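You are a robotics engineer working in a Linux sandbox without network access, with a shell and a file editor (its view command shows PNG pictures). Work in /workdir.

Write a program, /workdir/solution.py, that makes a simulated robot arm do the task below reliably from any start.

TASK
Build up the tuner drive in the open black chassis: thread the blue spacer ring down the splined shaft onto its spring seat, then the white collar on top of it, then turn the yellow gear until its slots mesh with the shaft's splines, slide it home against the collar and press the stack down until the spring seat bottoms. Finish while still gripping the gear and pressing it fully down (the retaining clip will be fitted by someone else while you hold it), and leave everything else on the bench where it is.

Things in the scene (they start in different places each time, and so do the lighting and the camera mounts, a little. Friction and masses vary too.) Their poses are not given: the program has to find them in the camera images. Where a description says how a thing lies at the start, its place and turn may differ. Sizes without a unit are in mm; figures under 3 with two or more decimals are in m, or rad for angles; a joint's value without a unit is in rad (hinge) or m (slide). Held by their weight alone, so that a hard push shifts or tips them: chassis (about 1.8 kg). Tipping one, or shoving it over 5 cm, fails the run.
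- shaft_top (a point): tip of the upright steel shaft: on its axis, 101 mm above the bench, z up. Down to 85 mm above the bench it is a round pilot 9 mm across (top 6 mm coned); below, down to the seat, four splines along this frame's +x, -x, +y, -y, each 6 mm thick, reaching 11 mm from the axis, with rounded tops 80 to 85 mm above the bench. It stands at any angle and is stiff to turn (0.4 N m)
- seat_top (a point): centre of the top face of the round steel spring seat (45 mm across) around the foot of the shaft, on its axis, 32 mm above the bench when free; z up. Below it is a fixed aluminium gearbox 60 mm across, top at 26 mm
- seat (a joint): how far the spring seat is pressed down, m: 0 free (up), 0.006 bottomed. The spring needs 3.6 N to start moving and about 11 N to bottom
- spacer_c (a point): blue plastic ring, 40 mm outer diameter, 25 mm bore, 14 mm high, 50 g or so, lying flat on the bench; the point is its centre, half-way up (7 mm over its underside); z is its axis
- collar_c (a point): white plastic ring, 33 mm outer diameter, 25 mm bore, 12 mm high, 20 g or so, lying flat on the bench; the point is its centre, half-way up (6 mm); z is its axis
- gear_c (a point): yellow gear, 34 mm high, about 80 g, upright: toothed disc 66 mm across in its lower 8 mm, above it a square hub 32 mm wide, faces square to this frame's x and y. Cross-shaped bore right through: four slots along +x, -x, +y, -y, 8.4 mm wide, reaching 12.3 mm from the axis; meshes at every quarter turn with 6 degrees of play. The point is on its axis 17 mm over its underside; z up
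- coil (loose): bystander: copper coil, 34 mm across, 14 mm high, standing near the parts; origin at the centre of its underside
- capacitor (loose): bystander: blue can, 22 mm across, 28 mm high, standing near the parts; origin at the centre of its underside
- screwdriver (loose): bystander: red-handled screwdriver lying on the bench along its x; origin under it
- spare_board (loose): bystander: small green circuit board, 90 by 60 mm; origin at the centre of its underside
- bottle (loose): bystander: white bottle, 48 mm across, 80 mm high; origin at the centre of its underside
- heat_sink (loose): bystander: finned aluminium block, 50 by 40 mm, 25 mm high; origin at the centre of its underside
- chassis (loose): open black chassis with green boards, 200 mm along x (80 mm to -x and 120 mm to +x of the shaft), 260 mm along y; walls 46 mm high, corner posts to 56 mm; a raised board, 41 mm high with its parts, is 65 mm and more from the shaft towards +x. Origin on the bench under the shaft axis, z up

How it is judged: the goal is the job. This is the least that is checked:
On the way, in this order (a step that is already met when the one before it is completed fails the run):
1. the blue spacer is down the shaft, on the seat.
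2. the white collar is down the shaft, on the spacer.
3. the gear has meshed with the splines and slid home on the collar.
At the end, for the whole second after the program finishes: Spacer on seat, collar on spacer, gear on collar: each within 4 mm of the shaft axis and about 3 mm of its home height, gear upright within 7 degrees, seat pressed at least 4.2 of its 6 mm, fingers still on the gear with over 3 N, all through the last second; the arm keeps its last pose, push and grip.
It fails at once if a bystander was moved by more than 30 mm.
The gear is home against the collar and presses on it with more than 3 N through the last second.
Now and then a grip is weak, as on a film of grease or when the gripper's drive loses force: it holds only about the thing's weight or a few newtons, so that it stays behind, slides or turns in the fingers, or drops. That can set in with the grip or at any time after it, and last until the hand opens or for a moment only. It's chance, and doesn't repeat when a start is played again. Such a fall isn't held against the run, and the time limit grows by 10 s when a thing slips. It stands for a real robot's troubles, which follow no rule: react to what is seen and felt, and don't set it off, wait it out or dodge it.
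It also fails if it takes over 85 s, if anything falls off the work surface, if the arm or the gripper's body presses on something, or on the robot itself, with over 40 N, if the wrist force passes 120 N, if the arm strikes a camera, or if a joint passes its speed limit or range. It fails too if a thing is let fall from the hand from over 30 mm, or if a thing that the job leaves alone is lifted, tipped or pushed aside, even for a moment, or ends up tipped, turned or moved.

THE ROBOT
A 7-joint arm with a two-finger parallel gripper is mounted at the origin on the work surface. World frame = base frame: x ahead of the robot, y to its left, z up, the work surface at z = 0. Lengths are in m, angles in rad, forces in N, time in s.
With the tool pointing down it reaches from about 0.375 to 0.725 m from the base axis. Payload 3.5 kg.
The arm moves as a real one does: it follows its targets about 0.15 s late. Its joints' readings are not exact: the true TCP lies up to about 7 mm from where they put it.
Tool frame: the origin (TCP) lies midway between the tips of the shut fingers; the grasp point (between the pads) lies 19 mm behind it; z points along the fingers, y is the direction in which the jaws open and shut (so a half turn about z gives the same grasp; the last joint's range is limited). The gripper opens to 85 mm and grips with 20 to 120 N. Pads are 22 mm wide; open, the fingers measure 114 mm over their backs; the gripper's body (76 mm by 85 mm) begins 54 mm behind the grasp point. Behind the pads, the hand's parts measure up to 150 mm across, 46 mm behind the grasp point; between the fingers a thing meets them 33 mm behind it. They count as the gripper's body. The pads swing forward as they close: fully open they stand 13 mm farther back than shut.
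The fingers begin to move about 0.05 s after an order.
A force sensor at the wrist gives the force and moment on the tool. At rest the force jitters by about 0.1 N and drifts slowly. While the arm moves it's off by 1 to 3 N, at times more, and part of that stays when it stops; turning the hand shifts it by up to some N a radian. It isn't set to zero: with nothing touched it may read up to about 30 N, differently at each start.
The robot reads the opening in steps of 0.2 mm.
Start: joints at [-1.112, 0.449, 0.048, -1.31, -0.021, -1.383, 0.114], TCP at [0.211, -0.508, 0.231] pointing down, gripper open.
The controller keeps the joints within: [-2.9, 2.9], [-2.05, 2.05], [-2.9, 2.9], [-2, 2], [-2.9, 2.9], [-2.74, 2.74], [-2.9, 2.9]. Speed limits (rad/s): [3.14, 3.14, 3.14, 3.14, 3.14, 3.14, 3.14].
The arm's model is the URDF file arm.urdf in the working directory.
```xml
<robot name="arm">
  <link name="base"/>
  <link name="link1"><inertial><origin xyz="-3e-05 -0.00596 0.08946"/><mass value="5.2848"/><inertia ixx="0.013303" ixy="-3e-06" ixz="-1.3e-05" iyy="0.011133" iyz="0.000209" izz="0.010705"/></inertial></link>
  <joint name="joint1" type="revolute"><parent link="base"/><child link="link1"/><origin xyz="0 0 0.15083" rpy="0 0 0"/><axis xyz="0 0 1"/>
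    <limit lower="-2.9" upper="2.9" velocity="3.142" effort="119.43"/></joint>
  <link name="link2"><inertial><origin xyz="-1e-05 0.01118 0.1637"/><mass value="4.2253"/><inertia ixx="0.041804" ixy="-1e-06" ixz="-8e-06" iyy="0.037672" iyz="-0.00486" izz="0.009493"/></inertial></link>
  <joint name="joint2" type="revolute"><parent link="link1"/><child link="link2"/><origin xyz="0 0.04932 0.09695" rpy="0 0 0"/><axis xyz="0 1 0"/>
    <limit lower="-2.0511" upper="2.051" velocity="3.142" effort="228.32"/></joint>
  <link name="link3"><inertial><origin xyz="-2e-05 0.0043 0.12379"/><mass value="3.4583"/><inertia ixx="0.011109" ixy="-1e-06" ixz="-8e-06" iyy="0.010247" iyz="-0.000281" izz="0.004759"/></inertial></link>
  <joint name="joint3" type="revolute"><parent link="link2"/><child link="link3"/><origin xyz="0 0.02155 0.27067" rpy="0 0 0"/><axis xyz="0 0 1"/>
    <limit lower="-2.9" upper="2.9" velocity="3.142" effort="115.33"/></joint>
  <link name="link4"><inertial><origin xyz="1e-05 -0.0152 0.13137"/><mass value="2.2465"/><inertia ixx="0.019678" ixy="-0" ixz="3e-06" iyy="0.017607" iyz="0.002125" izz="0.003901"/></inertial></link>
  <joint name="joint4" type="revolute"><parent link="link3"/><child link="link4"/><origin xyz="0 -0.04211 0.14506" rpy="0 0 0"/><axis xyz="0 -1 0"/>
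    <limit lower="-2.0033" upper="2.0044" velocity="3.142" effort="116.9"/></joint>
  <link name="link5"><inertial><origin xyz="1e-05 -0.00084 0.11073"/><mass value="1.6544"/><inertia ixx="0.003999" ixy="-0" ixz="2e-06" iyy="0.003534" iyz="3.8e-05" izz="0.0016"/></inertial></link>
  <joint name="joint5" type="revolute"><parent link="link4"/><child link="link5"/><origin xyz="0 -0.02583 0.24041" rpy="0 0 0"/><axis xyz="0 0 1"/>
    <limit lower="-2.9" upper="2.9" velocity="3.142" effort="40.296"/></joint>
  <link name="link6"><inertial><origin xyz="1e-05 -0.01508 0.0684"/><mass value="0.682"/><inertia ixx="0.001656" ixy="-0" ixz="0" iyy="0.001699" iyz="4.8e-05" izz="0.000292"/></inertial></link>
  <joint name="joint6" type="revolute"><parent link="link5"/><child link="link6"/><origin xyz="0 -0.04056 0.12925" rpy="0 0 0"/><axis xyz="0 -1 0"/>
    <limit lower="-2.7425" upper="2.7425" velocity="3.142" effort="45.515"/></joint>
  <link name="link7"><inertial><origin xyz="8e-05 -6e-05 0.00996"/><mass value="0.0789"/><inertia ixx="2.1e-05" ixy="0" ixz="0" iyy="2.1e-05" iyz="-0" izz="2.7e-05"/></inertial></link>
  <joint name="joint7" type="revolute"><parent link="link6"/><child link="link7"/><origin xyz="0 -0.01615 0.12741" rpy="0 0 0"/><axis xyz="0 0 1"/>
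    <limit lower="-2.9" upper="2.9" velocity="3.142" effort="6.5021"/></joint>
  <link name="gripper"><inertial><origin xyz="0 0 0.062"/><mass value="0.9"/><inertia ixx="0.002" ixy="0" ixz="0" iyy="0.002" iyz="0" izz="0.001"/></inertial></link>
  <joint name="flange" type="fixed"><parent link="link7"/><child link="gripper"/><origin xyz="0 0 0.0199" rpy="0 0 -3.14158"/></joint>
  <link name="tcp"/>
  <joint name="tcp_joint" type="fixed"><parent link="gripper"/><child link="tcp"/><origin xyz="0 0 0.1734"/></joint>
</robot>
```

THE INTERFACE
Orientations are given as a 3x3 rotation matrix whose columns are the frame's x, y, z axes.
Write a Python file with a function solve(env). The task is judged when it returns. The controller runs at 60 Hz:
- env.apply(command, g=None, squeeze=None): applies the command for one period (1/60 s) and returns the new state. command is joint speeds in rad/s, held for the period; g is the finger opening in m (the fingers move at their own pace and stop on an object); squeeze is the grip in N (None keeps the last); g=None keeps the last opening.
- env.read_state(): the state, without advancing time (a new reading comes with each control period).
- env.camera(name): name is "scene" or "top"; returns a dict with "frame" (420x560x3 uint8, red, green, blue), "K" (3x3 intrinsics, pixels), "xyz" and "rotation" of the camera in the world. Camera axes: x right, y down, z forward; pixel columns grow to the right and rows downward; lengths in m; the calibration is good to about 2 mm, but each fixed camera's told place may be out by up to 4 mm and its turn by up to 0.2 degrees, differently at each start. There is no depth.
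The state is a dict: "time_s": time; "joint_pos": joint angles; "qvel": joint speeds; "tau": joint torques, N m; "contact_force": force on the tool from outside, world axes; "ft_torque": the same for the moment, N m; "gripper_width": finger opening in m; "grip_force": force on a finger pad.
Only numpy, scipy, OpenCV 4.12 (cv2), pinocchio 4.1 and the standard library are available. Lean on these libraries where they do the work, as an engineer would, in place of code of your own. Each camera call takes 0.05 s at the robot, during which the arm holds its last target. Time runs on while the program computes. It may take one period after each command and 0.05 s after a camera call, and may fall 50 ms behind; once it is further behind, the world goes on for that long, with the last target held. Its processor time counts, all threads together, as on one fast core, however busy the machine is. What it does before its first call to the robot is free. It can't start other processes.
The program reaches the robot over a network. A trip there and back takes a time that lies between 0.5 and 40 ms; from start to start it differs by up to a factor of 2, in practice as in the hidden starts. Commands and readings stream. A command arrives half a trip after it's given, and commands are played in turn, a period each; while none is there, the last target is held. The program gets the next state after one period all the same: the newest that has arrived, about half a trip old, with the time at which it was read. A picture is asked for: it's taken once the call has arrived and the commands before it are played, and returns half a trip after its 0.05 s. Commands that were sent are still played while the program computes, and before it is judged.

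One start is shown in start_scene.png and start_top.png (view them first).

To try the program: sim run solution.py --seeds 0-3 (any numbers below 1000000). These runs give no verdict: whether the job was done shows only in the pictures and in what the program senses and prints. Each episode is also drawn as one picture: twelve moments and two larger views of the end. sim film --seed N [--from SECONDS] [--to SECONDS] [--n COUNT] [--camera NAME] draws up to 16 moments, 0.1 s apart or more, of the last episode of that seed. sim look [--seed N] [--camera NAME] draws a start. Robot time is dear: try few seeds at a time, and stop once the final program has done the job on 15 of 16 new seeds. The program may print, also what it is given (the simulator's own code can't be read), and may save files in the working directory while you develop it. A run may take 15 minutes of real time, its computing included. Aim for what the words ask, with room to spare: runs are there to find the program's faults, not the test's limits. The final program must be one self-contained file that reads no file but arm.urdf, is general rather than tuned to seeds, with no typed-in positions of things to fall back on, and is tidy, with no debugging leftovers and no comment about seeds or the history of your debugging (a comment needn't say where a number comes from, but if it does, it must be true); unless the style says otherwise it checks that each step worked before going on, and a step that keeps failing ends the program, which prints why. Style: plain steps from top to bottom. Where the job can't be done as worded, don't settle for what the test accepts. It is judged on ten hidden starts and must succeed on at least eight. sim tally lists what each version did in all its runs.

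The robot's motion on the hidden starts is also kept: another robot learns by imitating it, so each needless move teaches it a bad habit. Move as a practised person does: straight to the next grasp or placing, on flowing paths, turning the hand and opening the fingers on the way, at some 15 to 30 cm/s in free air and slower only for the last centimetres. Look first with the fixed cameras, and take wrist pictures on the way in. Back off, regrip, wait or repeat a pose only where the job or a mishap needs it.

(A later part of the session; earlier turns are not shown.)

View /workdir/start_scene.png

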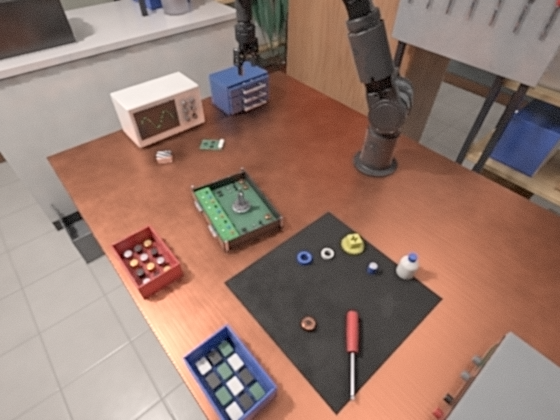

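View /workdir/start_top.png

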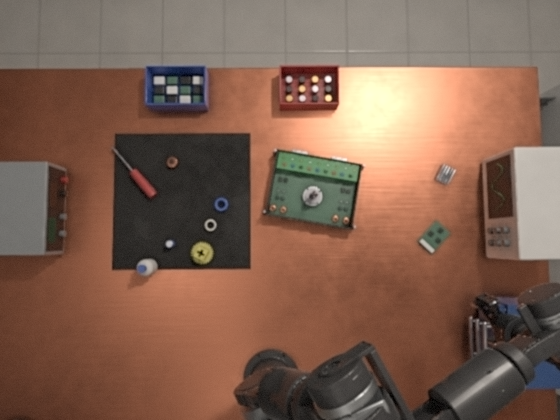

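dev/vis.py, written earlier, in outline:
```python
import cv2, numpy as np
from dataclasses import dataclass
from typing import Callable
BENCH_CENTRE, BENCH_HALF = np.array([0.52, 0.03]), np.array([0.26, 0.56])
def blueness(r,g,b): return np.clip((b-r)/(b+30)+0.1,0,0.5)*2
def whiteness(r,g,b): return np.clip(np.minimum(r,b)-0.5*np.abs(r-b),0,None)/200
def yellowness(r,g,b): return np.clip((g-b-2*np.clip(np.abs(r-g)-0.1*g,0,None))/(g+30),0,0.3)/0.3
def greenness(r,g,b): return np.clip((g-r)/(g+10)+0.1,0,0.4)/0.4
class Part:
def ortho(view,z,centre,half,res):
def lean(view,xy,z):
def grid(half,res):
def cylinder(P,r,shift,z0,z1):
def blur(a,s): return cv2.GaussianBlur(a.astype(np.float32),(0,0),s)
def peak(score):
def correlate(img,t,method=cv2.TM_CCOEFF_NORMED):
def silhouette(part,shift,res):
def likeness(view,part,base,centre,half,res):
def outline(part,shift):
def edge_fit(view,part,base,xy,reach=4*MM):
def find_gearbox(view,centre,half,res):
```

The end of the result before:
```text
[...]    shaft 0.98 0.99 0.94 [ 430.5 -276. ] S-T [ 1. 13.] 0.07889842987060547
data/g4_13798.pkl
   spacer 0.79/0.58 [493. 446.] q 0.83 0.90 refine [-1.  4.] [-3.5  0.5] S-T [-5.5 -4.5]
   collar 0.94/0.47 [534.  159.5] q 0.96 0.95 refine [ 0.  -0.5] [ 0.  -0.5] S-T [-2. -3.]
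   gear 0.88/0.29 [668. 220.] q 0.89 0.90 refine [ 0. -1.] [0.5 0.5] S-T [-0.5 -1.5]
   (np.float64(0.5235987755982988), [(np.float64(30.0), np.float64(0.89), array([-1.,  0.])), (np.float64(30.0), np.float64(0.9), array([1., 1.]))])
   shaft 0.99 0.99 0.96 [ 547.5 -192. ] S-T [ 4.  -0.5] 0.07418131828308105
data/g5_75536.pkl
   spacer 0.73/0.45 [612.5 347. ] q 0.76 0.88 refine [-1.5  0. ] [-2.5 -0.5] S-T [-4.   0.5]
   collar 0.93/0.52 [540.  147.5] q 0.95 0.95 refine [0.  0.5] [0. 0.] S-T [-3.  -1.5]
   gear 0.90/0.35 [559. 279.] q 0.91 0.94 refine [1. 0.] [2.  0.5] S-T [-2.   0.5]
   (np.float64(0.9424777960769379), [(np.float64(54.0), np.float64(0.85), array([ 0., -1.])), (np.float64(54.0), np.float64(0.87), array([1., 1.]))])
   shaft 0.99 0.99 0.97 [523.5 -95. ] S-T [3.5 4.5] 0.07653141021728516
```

```bash
cd /workdir; cat > dev/arm.py <<'E'
import pinocchio as pin
DT=1/60
def tool_rotation(yaw):
    c,s=np.cos(yaw),np.sin(yaw)
    return np.array([[c,s,0],[s,-c,0],[0,0,-1.]])
class Arm:
    def __init__(self,env):
        self.env=env
        self.model=pin.buildModelFromUrdf('arm.urdf'); self.data=self.model.createData(); self.frame=self.model.getFrameId('tcp')
        self.state=env.read_state(); self.q=np.array(self.state['joint_pos'])
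        M=self.fk(self.q); self.p=M.translation.copy(); self.yaw=np.arctan2(M.rotation[1,0],M.rotation[0,0])
        self.zero=np.zeros(3)
    def fk(self,q):
        pin.framesForwardKinematics(self.model,self.data,q); return self.data.oMf[self.frame]
    @property
    def tcp(self): return self.fk(np.array(self.state['joint_pos'])).translation.copy()
    @property
    def force(self): return self.state['contact_force']-self.zero
    def step(self,p=None,yaw=None,g=None,squeeze=None):
        if p is not None: self.p=np.array(p,float)
        if yaw is not None: self.yaw=yaw
        M=self.fk(self.q)
        e=np.r_[self.p-M.translation,pin.log3(tool_rotation(self.yaw)@M.rotation.T)]
        J=pin.computeFrameJacobian(self.model,self.data,self.q,self.frame,pin.LOCAL_WORLD_ALIGNED)
        Ji=J.T@np.linalg.inv(J@J.T+1e-6*np.eye(6))
        rest=np.zeros(7); rest[2]=-0.01*self.q[2]
        dq=Ji@(e-J@rest)+rest
        dq/=max(1,np.abs(dq).max()/(2.4*DT))
        self.q=self.q+dq
        self.state=self.env.apply(dq/DT,g,squeeze)
    def wait(self,t,**k):
        for _ in range(round(t/DT)): self.step(**k)
    def tare(self,n=6):
        f=[]
        for _ in range(n): self.step(); f.append(self.state['contact_force'])
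        self.zero=np.mean(f,0)
    def move(self,pts,yaw=None,g=None,speed=0.28,r=0.05):
        pts=[self.p]+[np.array(p,float) for p in pts]
        path=[pts[0]]; u=np.linspace(0,1,16)[:,None]
        for a,b,c in zip(pts,pts[1:],pts[2:]):
            a=b+(a-b)*min(.5,r/np.linalg.norm(a-b)); c=b+(c-b)*min(.5,r/np.linalg.norm(c-b))
            path+=list((1-u)**2*a+2*u*(1-u)*b+u*u*c)
        path=np.array(path+[pts[-1]]); s=np.r_[0,np.cumsum(np.linalg.norm(np.diff(path,axis=0),axis=1))]
        L=s[-1]; ramp=min(0.5,np.sqrt(L/0.6)); n=max(int(L/speed/DT),int(ramp/DT),1)
        v=np.convolve(np.ones(n),np.hanning(int(ramp/DT)+3)); f=np.cumsum(v)/v.sum()
        y0=self.yaw; y1=y0 if yaw is None else yaw
        for k in f:
            w=np.clip((k-.15)/.7,0,1)
            self.step([np.interp(k*L,s,path[:,i]) for i in range(3)],y0+(y1-y0)*w*w*(3-2*w),g)
E
cat > dev/rec.py <<'E'

_solve=solve
def solve(env):
    import pickle,os,traceback,time
    class R:
        def __init__(s): s.log=[]; s.pics=[]; s.q=None; s.g=None
        def read_state(s):
            st=env.read_state()
            if s.q is None: s.q=np.array(st['joint_pos'])
            return st
        def apply(s,c,g=None,squeeze=None):
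            st=env.apply(c,g,squeeze); s.q=s.q+np.array(c)/60
            if g is not None: s.g=g
            s.log.append((s.q,s.g,st)); return st
        def camera(s,n):
            v=env.camera(n); s.pics.append((n,len(s.log),v)); return v
    r=R()
    key='%05d'%int(abs(env.read_state()['contact_force'][0])*1e4%1e5)
    try: _solve(r)
    except Exception: print(traceback.format_exc())
    print('log',key,'end',env.read_state()['time_s'])
    pickle.dump((r.log,r.pics),open('data/r%s.pkl'%key,'wb'))
E
cat > dev/exp1.py <<'E'
def solve(env):
    np.set_printoptions(precision=1,suppress=True)
    arm=Arm(env); T,S=env.camera('top'),env.camera('scene')
    def find(part):
        sc,c=likeness(T,part,0,BENCH_CENTRE,BENCH_HALF,2*MM); xy=c+peak(sc)[0]*2*MM
        r=[]
        for v in (T,S):
            sc,c=likeness(v,part,0,xy,part.radius+25*MM,MM); r.append(c+peak(sc)[0]*MM)
        return np.mean(r,0)
    xy,s=find_gearbox(T,BENCH_CENTRE,BENCH_HALF,2*MM); shaft,_=find_gearbox(T,xy,55*MM,.5*MM)
    d=shaft-S['xyz'][:2]; yaw=np.arctan2(d[1],d[0]); print('yaw0',arm.yaw,yaw)
    yaw+=np.pi*np.round((arm.yaw+1.-yaw)/np.pi)
    p=find(SPACER); print(p*1e3,shaft*1e3,yaw)
    arm.move([[*p,.14],[*p,.02]],yaw,g=.066)
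    arm.wait(.4); arm.tare()
    while arm.force[2]<12 and arm.p[2]>-.02: arm.step(arm.p-[0,0,.012*DT])
    z0=arm.tcp[2]; print('touch',z0*1e3,arm.p[2]*1e3,arm.state['gripper_width'])
    arm.wait(.5)
    arm.move([[*p,z0+.009]]); arm.wait(.3); arm.wait(.8,g=0.,squeeze=40); print(arm.state)
    arm.move([[*p,.14],[*shaft,.13],[*shaft,z0+.009+.112]])
    arm.wait(.4); env.camera('scene'); env.camera('top'); arm.tare()
    while arm.force[2]<8 and arm.p[2]>.02:
        f=arm.force; lat=f[:2]*max(0,1-1/max(np.linalg.norm(f[:2]),1e-6))
        arm.step(arm.p+np.r_[lat*.7*MM,-.015*np.clip(1-f[2]/9,0,1)]*DT)
    print('stop',arm.tcp*1e3,arm.force); arm.wait(.3); env.camera('scene')
    arm.move([arm.p+[0,0,.004]]); arm.wait(.3); arm.tare()
    p0=arm.p.copy(); R=tool_rotation(yaw)
    for ax in (0,1):
      for sg in (1,-1):
        while arm.force@R[:,ax]*sg>-4 and np.linalg.norm(arm.p-p0)<.008: arm.step(arm.p+R[:,ax]*sg*.004*DT)
        print('side',(arm.tcp-p0)@R*1e3,(arm.p-p0)@R*1e3,arm.force@R); arm.move([p0])
    arm.wait(.6,g=.06); arm.move([arm.p+[0,0,.08]]); arm.wait(.3); env.camera('scene')
E
cat dev/vis.py dev/arm.py dev/exp1.py dev/rec.py > dev/run.py; sim run dev/run.py --seeds 3; ls pics
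```

```text
seed 3: ran (26.78 s)
  peaks (forces smoothed over 0.04 s; joint_speed as a share of its limit): {'wrist_N': 25.58, 'joint_speed': 0.21}
  printed:
    yaw0 -1.1786677751218253 -2.123033894868108
    [515. 252.] [ 495.  -232.5] 1.018558758721685
    touch -5.212646703049634 -8.999999999999988 0.06598499999999999
    {'time_s': 8.7833, 'joint_pos': array([ 0.5,  0.7,  0.1, -1.5, -0.1, -0.9, -0.4]), 'qvel': array([ 0.,  0., -0.,  0.,  0., -0., -0.]), 'tau': array([  2.1, -32.6,  -4. ,  14.7,  -0.2,  -0.8,  -0.1]), 'contact_force': array([ 1.1, -0.5, -0.6]), 'ft_torque': array([-0., -0., -0.]), 'grip_force': 40.101943742483854, 'gripper_width': 0.037599}
    stop [ 495.1 -233.3   86.9] [-3.2  5.3  8.9]
    side [ 6.1  1.4 -1.1] [ 8.1 -0.   0. ] [-2.6  0.6  6.7]
    side [-8.9  1.7 -1.2] [-8.1  0.   0. ] [1.7 0.  6.9]
    side [-1.3  5.2 -0.8] [-0.   5.9  0. ] [-2.6 -4.1  5.6]
    side [-1.3 -6.  -1.2] [ 0.  -8.1  0. ] [-2.4  0.8  7. ]
    log 30013 end 25.475
seed 3 drawn, picture: /workdir/pics/film_7_3.png
1 run
film_7_3.png
```

```bash
cd /workdir; cat > dev/plot.py <<'E'
import sys,pickle,cv2,numpy as np,pinocchio as pin
m=pin.buildModelFromUrdf('arm.urdf');D=m.createData();fid=m.getFrameId('tcp')
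def fk(q):
    pin.framesForwardKinematics(m,D,np.array(q));M=D.oMf[fid];return np.r_[M.translation*1e3,np.degrees(np.arctan2(M.rotation[1,0],M.rotation[0,0]))]
def load(k):
    log,pics=pickle.load(open('data/r%s.pkl'%k,'rb'))
    d=dict(t=np.array([l[2]['time_s'] for l in log]),c=np.array([fk(l[0]) for l in log]),m=np.array([fk(l[2]['joint_pos']) for l in log]),qc=np.array([l[0] for l in log]))
    for a,b in dict(F='contact_force',T='ft_torque',w='gripper_width',gf='grip_force',q='joint_pos',tau='tau').items(): d[a]=np.array([l[2][b] for l in log])
    return d,pics
def plot(t,panels,fn):
    W,H=1700,210; im=np.full((H*len(panels)+20,W+70,3),255,'u1')
    for k,(name,Y) in enumerate(panels):
        Y=Y.reshape(len(t),-1); lo,hi=Y.min(),Y.max()+1e-6
        fy=lambda y:k*H+H-8-(y-lo)/(hi-lo)*(H-20); fx=lambda x:60+(x-t[0])/(t[-1]-t[0])*W
        for y in np.linspace(lo,hi,6):
            cv2.line(im,(60,int(fy(y))),(W+60,int(fy(y))),(220,)*3); cv2.putText(im,'%.4g'%y,(0,int(fy(y))+4),0,.4,(0,0,0))
        st=1 if t[-1]-t[0]>6 else .5
        for x in np.arange(np.ceil(t[0]),t[-1],st):
            cv2.line(im,(int(fx(x)),k*H),(int(fx(x)),k*H+H),(220,)*3); cv2.putText(im,'%g'%x,(int(fx(x))-5,H*len(panels)+14),0,.4,(0,0,0))
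        for j,c in zip(range(Y.shape[1]),[(0,0,220),(0,150,0),(220,0,0),(0,0,0)]):
            cv2.polylines(im,[np.c_[fx(t),fy(Y[:,j])].astype('i4')],False,c,1,cv2.LINE_AA)
        cv2.putText(im,name,(70,k*H+24),0,.6,(0,0,0),1)
    cv2.imwrite(fn,im)
if __name__=='__main__':
    d,_=load(sys.argv[1]); a,b=(map(float,sys.argv[2:4]) if len(sys.argv)>2 else (0,999)); s=(d['t']>=a)&(d['t']<=b)
    d={k:v[s] for k,v in d.items()}
    e=d['m'][-1]; yw=np.degrees(np.unwrap(np.radians(np.c_[d['c'][:,3],d['m'][:,3]]),axis=0))
    plot(d['t'],[('z cmd/meas',np.c_[d['c'][:,2],d['m'][:,2]]),('xy-end meas(r,g) cmd(b,k)',np.c_[d['m'][:,:2]-e[:2],d['c'][:,:2]-e[:2]]),('F',d['F']-d['F'][0]),('T',d['T']-d['T'][0]),('yaw',yw),('width/gripF',np.c_[d['w']*1e3,d['gf']])],'data/p.png')
E
python dev/plot.py 30013
```

View /workdir/data/p.png

View /workdir/pics/film_7_3.png

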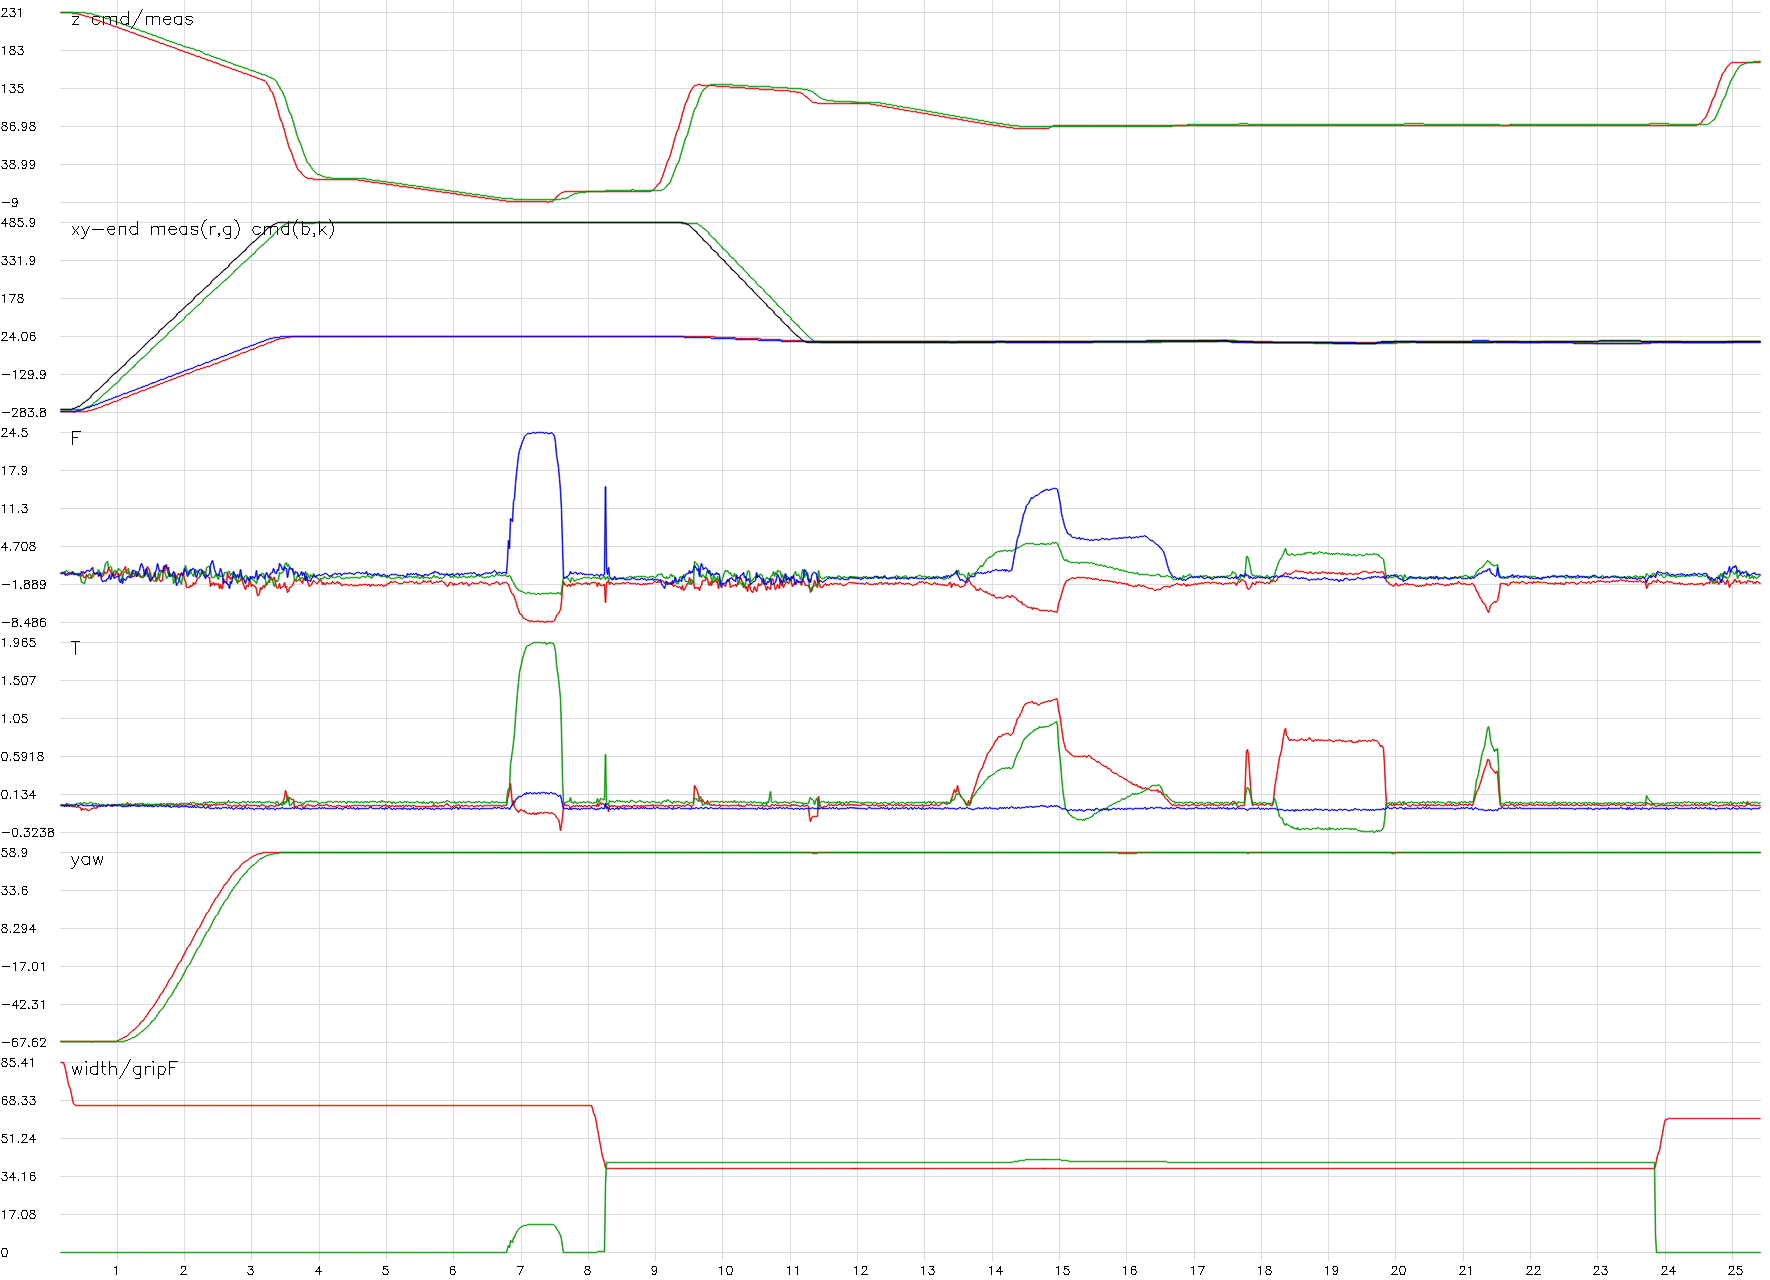

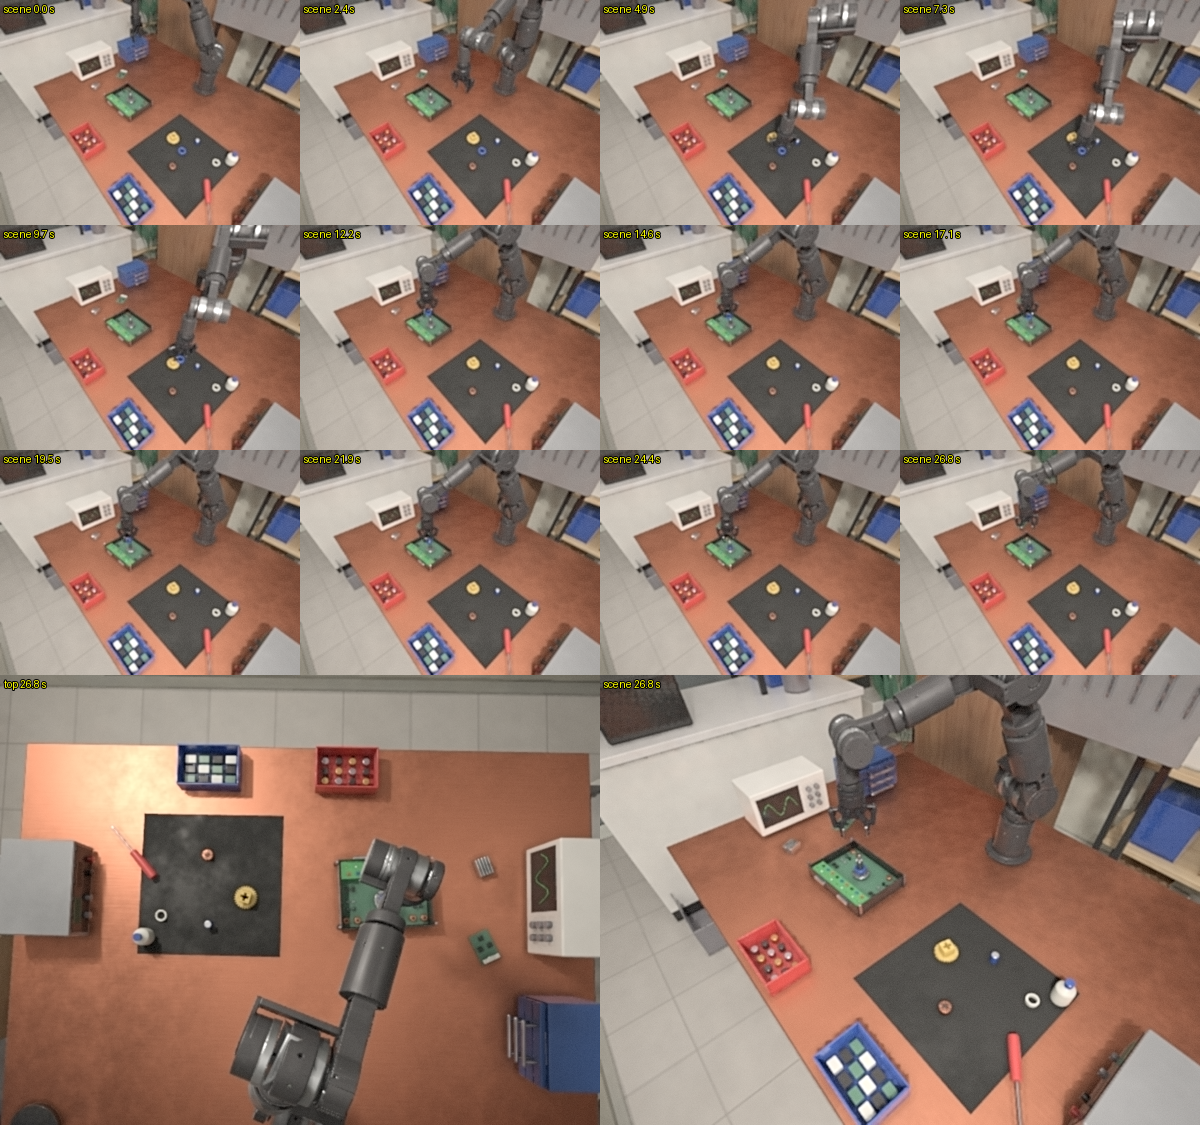

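```bash
cd /workdir; cat > dev/v5.py <<'E'
import sys;sys.path.insert(0,'dev')
from vis import *; from plot import *
np.set_printoptions(precision=2,suppress=True,linewidth=150)
d,pics=load('30013')
r=[]
for n,i,v in pics:
    if n!='scene':continue
    r.append(cv2.resize(v['frame'][115:205,205:275],None,fx=6,fy=6,interpolation=cv2.INTER_CUBIC))
    if i:
        p=d['m'][i-1][:3]/1e3; base=p[2]-.0038 if p[2]<.15 else .032
        sc,c=likeness(v,SPACER,base,p,.05,MM/2); k,q=peak(sc); print(p*1e3,(c+k*MM/2)*1e3,q)
cv2.imwrite('data/z1.png',np.hstack(r)[:,:,::-1])
for a,b,st in((6.7,7.2,2),(7.95,8.5,2),(13.2,15,5),(17.6,18.5,3),(21,21.5,3)):
  print()
  for i in np.where((d['t']>a)&(d['t']<b))[0][::st]: print('%.2f'%d['t'][i],d['c'][i,:3],d['m'][i,:3]-d['c'][i,:3],d['F'][i]-d['F'][380],d['T'][i]-d['T'][380],'%.1f %.1f'%(d['w'][i]*1e3,d['gf'][i]))
for a,b in ((4.2,4.5),(5,6.5),(1,3),(12.3,13.2)):
  s=(d['t']>a)&(d['t']<b); print(d['F'][s].std(0),d['T'][s].std(0)*1e3,(d['m']-d['c'])[s].mean(0))
print(np.unique(np.diff(d['t']).round(3),return_counts=True))
E
python dev/v5.py
```

View /workdir/data/z1.png

```text
[ 496.13 -234.01  117.5 ] [ 498.63 -242.51] 0.9440518617630005
[ 495.12 -233.34   86.31] [ 495.62 -238.34] 0.8798461556434631
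[ 494.87 -231.85  168.31] [ 496.37 -236.35] 0.7848736643791199

6.72 [515. 252.  -7.] [ 1.93 -0.66  2.88] [-0.05  0.23 -0.15] [-0. -0.  0.] 66.0 0.0
6.75 [515.  252.   -7.4] [ 1.92 -0.65  2.88] [0.23 0.35 0.03] [-0.   -0.01  0.01] 66.0 0.0
6.78 [515.  252.   -7.8] [ 1.92 -0.65  2.89] [ 0.24  0.05 -0.19] [ 0. -0.  0.] 66.0 0.0
6.82 [515.  252.   -8.2] [ 1.86 -0.71  3.07] [-0.08  0.12  5.61] [ 0.14  0.17 -0.  ] 66.0 2.9
6.85 [515.  252.   -8.6] [ 1.88 -0.69  3.42] [-1.25  0.07  9.31] [0.27 0.46 0.02] 66.0 5.1
6.88 [515. 252.  -9.] [ 1.92 -0.6   3.79] [-1.94 -0.94 12.29] [0.06 0.72 0.06] 66.0 6.5
6.92 [515. 252.  -9.] [ 1.94 -0.58  3.76] [-2.89 -1.72 15.48] [-0.03  1.02  0.1 ] 66.0 8.0
6.95 [515. 252.  -9.] [ 1.96 -0.57  3.74] [-4.25 -2.06 18.73] [-0.06  1.32  0.12] 66.0 9.6
6.98 [515. 252.  -9.] [ 1.97 -0.56  3.72] [-5.12 -2.27 21.22] [-0.06  1.57  0.15] 66.0 10.8
7.02 [515. 252.  -9.] [ 1.98 -0.56  3.7 ] [-5.8  -2.52 22.73] [-0.06  1.74  0.16] 66.0 11.5
7.05 [515. 252.  -9.] [ 1.98 -0.56  3.7 ] [-6.09 -2.62 23.53] [-0.06  1.81  0.18] 66.0 11.9
7.08 [515. 252.  -9.] [ 1.98 -0.55  3.69] [-6.32 -2.78 23.86] [-0.08  1.88  0.19] 66.0 12.1
7.12 [515. 252.  -9.] [ 1.99 -0.55  3.69] [-6.46 -2.77 24.1 ] [-0.09  1.89  0.18] 66.0 12.2
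7.15 [515. 252.  -9.] [ 1.99 -0.55  3.69] [-6.46 -2.86 24.17] [-0.1   1.91  0.18] 66.0 12.3
7.18 [515. 252.  -9.] [ 1.99 -0.54  3.69] [-6.51 -2.82 24.21] [-0.09  1.92  0.18] 66.0 12.3

7.97 [515.   252.     3.79] [ 1.96 -1.65 -0.11] [ 0.1  -0.07 -0.37] [-0.01 -0.    0.  ] 66.0 0.0
8.00 [515.   252.     3.79] [ 1.97 -1.58  0.08] [-0.07 -0.05 -0.44] [0.01 0.01 0.  ] 66.0 0.0
8.03 [515.   252.     3.79] [ 1.97 -1.47  0.24] [ 0.01 -0.24 -0.38] [-0.01  0.    0.01] 66.0 0.0
8.07 [515.   252.     3.79] [ 1.95 -1.35  0.38] [ 0.17 -0.02 -0.38] [ 0.01 -0.01  0.01] 64.5 0.0
8.10 [515.   252.     3.79] [ 1.93 -1.21  0.49] [ 0.09 -0.1  -0.58] [ 0.01 -0.   -0.01] 60.3 0.0
8.13 [515.   252.     3.79] [ 1.87 -1.07  0.6 ] [-0.59 -0.1  -0.41] [ 0.02  0.05 -0.  ] 55.3 0.0
8.17 [515.   252.     3.79] [ 1.86 -0.91  0.71] [-0.04  0.   -0.74] [ 0.02  0.01 -0.  ] 50.3 0.0
8.20 [515.   252.     3.79] [ 1.85 -0.75  0.83] [-0.31 -0.22 -0.4 ] [0.01 0.05 0.01] 45.3 0.1
8.23 [515.   252.     3.79] [ 1.82 -0.58  0.94] [-0.24  0.04 -0.44] [0.01 0.03 0.01] 40.3 0.1
8.27 [515.   252.     3.79] [ 2.04 -0.42  1.43] [ 0.11 -0.11  0.81] [-0.01 -0.02  0.01] 37.6 40.3
8.30 [515.   252.     3.79] [ 2.22 -0.07  1.4 ] [ 0.47 -0.46  0.76] [-0.06 -0.04  0.01] 37.6 40.2
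8.33 [515.   252.     3.79] [ 2.06 -0.01  1.46] [ 0.16 -0.28 -0.88] [-0.    0.01 -0.  ] 37.6 40.1
8.37 [515.   252.     3.79] [1.93 0.02 1.47] [-0.13 -0.28 -1.15] [-0.    0.01 -0.  ] 37.6 40.1
8.40 [515.   252.     3.79] [ 1.86 -0.    1.58] [-0.02 -0.45 -0.9 ] [-0.01  0.01 -0.  ] 37.6 40.1
8.43 [515.   252.     3.79] [1.88 0.01 1.67] [ 0.07 -0.32 -1.01] [-0.    0.02  0.01] 37.6 40.1
8.47 [515.   252.     3.79] [1.95 0.02 1.79] [ 0.05 -0.23 -1.  ] [-0.01  0.02 -0.  ] 37.6 40.1

13.22 [ 495.   -232.5    99.45] [ 0.46 -1.8   3.56] [-0.22 -0.13 -0.89] [ 0.01 -0.01  0.01] 37.6 40.1
13.30 [ 495.   -232.5    98.22] [ 0.18 -1.64  3.55] [-0.37 -0.2  -0.96] [ 0.03 -0.01  0.01] 37.6 40.1
13.38 [ 495.   -232.5    97.02] [-0.64 -1.34  3.51] [ 0.25 -0.13 -0.68] [ 0.03 -0.   -0.  ] 37.6 40.1
13.47 [ 495.   -232.5    95.86] [-0.4  -1.2   3.47] [-0.39  0.5   0.37] [ 0.17  0.1  -0.01] 37.6 40.3
13.55 [ 495.   -232.5    94.68] [ 0.17 -0.59  3.38] [-0.59  0.39 -1.22] [0.1  0.06 0.  ] 37.6 40.2
13.63 [ 495.   -232.5    93.43] [0.94 0.07 3.52] [ 0.2  -0.04 -1.09] [ 0.   -0.01  0.01] 37.6 40.2
13.72 [ 495.   -232.49   92.2 ] [ 0.85 -0.21  3.52] [-0.59  0.6  -0.77] [ 0.17  0.08 -0.  ] 37.6 40.2
13.80 [ 494.99 -232.48   91.05] [ 0.58 -0.46  3.35] [-1.24  1.56 -0.  ] [0.37 0.16 0.01] 37.6 40.2
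13.88 [ 494.96 -232.42   89.93] [ 0.47 -0.65  3.21] [-1.36  2.44 -0.09] [0.53 0.25 0.01] 37.6 40.2
13.97 [ 494.9  -232.3    88.82] [ 0.45 -0.85  3.14] [-1.77  3.37  0.01] [0.66 0.32 0.01] 37.6 40.3
14.05 [ 494.81 -232.13   87.75] [ 0.47 -1.07  3.08] [-2.4   4.22  0.5 ] [0.79 0.36 0.  ] 37.6 40.3
14.13 [ 494.7  -231.93   86.7 ] [ 0.53 -1.31  3.05] [-2.51  4.56  0.31] [0.84 0.41 0.01] 37.6 40.3
14.22 [ 494.59 -231.71   85.64] [ 0.58 -1.55  3.07] [-2.21  4.58  0.43] [0.87 0.42 0.01] 37.6 40.3
14.30 [ 494.49 -231.5    84.58] [ 0.62 -1.79  3.13] [-2.05  4.57  0.98] [0.88 0.42 0.01] 37.6 40.4
14.38 [ 494.38 -231.28   83.89] [ 0.72 -2.05  3.17] [-2.89  5.12  5.95] [1.06 0.59 0.01] 37.6 40.8
14.47 [ 494.32 -231.18   83.8 ] [ 0.78 -2.18  2.87] [-3.61  5.59  9.98] [1.19 0.75 0.02] 37.6 41.3
14.55 [ 494.32 -231.18   83.8 ] [ 0.78 -2.19  2.66] [-4.15  5.77 12.34] [1.25 0.83 0.02] 37.6 41.5
14.63 [ 494.32 -231.18   83.8 ] [ 0.79 -2.17  2.55] [-4.42  5.7  13.14] [1.23 0.88 0.02] 37.6 41.6
14.72 [ 494.32 -231.18   83.8 ] [ 0.8  -2.16  2.51] [-4.63  5.81 13.81] [1.23 0.9  0.04] 37.6 41.7
14.88 [ 494.32 -231.18   85.8 ] [ 0.8  -2.17  0.46] [-4.73  5.83 14.42] [1.27 0.93 0.04] 37.6 41.7
14.96 [ 494.32 -231.18   87.8 ] [ 0.81 -2.17 -1.55] [-4.95  6.07 14.53] [1.3  0.97 0.03] 37.6 41.7

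17.61 [ 494.32 -231.18   87.8 ] [4.24 3.81 1.43] [-0.    0.6  -0.66] [ 0.04 -0.02 -0.01] 37.6 40.2
17.66 [ 494.22 -231.35   87.8 ] [3.59 2.17 1.68] [ 0.27 -0.54 -0.91] [-0.    0.01  0.  ] 37.6 40.2
17.71 [ 494.11 -231.52   87.8 ] [2.94 0.61 1.86] [ 0.66  0.37 -0.51] [0.01 0.   0.  ] 37.6 40.2
17.76 [ 494.01 -231.69   87.8 ] [ 2.27 -0.83  1.95] [ 0.27  1.22 -0.17] [ 0.34  0.08 -0.01] 37.6 40.2
17.81 [ 493.9  -231.86   87.8 ] [ 1.56 -1.15  1.65] [-1.05  3.08 -0.58] [ 0.6   0.16 -0.01] 37.6 40.2
17.86 [ 493.8  -232.03   87.8 ] [ 1.48 -0.88  1.51] [-0.32  0.59 -0.86] [0.07 0.05 0.  ] 37.6 40.2
17.91 [ 493.69 -232.2    87.8 ] [ 1.62 -0.49  1.48] [-0.09  0.18 -1.13] [ 0.01 -0.01 -0.  ] 37.6 40.2
17.96 [ 493.59 -232.37   87.8 ] [ 1.75 -0.18  1.44] [ 0.12  0.05 -0.8 ] [ 0.01 -0.01  0.01] 37.6 40.2
18.01 [ 493.48 -232.54   87.8 ] [1.79 0.1  1.37] [ 0.19  0.02 -0.94] [ 0.02 -0.01  0.  ] 37.6 40.2
18.06 [ 493.38 -232.71   87.8 ] [1.81 0.31 1.3 ] [ 0.02 -0.01 -1.02] [ 0.01 -0.   -0.  ] 37.6 40.2
18.11 [ 493.27 -232.88   87.8 ] [1.77 0.34 1.26] [ 0.05  0.02 -1.06] [ 0.03 -0.01 -0.01] 37.6 40.2
18.16 [ 493.17 -233.05   87.8 ] [ 1.55 -0.04  1.25] [ 0.35 -0.59 -0.71] [-0.   -0.01  0.  ] 37.6 40.2
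18.21 [ 493.06 -233.22   87.8 ] [ 1.33 -0.2   1.19] [ 0.27  1.01 -0.65] [ 0.28  0.03 -0.  ] 37.6 40.2
18.26 [ 492.96 -233.39   87.8 ] [ 1.29 -0.12  1.14] [ 1.    2.48 -0.84] [ 0.51 -0.12 -0.01] 37.6 40.2
18.31 [ 492.85 -233.56   87.8 ] [ 1.34 -0.02  1.13] [ 1.43  3.68 -0.67] [ 0.76 -0.19 -0.01] 37.6 40.2
18.36 [ 492.75 -233.73   87.8 ] [1.41 0.08 1.11] [ 1.87  4.87 -0.73] [ 0.93 -0.28 -0.02] 37.6 40.2
18.41 [ 492.64 -233.9    87.8 ] [1.42 0.   1.12] [ 1.66  3.89 -0.78] [ 0.81 -0.27 -0.03] 37.6 40.2
18.46 [ 492.54 -234.07   87.8 ] [ 1.4  -0.13  1.13] [ 1.86  3.96 -1.05] [ 0.79 -0.29 -0.01] 37.6 40.2

21.01 [ 498.24 -233.59   87.8 ] [-0.26 -1.01  1.15] [-0.03  0.07 -1.08] [ 0.01 -0.    0.01] 37.6 40.2
21.06 [ 498.41 -233.69   87.8 ] [-0.49 -0.98  1.14] [-0.13  0.04 -1.14] [0.01 0.   0.01] 37.6 40.2
21.11 [ 498.58 -233.8    87.8 ] [-0.66 -0.96  1.14] [-0.14  0.07 -0.99] [ 0.02  0.01 -0.  ] 37.6 40.2
21.16 [ 498.75 -233.9    87.8 ] [-0.83 -0.92  1.13] [-0.11  0.16 -1.01] [ 0.04  0.02 -0.01] 37.6 40.2
21.21 [ 498.92 -234.01   87.8 ] [-0.92 -0.88  1.05] [-1.37  0.91 -0.59] [ 0.19  0.3  -0.  ] 37.6 40.2
21.26 [ 499.09 -234.11   87.8 ] [-1.06 -0.82  0.95] [-2.6   1.53 -0.18] [ 0.28  0.48 -0.01] 37.6 40.3
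21.31 [ 499.26 -234.22   87.8 ] [-1.18 -0.77  0.87] [-3.5   2.13  0.17] [ 0.44  0.67 -0.02] 37.6 40.4
21.36 [ 499.26 -234.22   87.8 ] [-1.14 -0.82  0.79] [-4.69  2.9   0.52] [ 0.55  0.89 -0.02] 37.6 40.4
21.41 [ 497.76 -233.3    87.8 ] [ 0.57 -1.89  0.78] [-3.9   2.38  0.14] [ 0.47  0.76 -0.01] 37.6 40.4
21.46 [ 495.1  -231.66   87.8 ] [ 3.38 -3.64  0.82] [-3.18  1.93 -0.61] [ 0.4   0.61 -0.02] 37.6 40.3
[0.18 0.1  0.1 ] [5.29 5.78 5.94] [ 1.28 -1.48  0.99  0.14]
[0.19 0.17 0.19] [7.24 6.4  5.16] [ 1.65 -0.03  2.84  0.19]
[0.96 0.66 0.94] [ 6.94 13.03 13.01] [-16.08 -43.33   6.67  -9.59]
[0.16 0.14 0.11] [4.61 5.44 5.97] [ 0.45 -1.79  3.55  0.11]
(array([0.02, 0.09, 0.15]), array([1501,    1,    1]))
```

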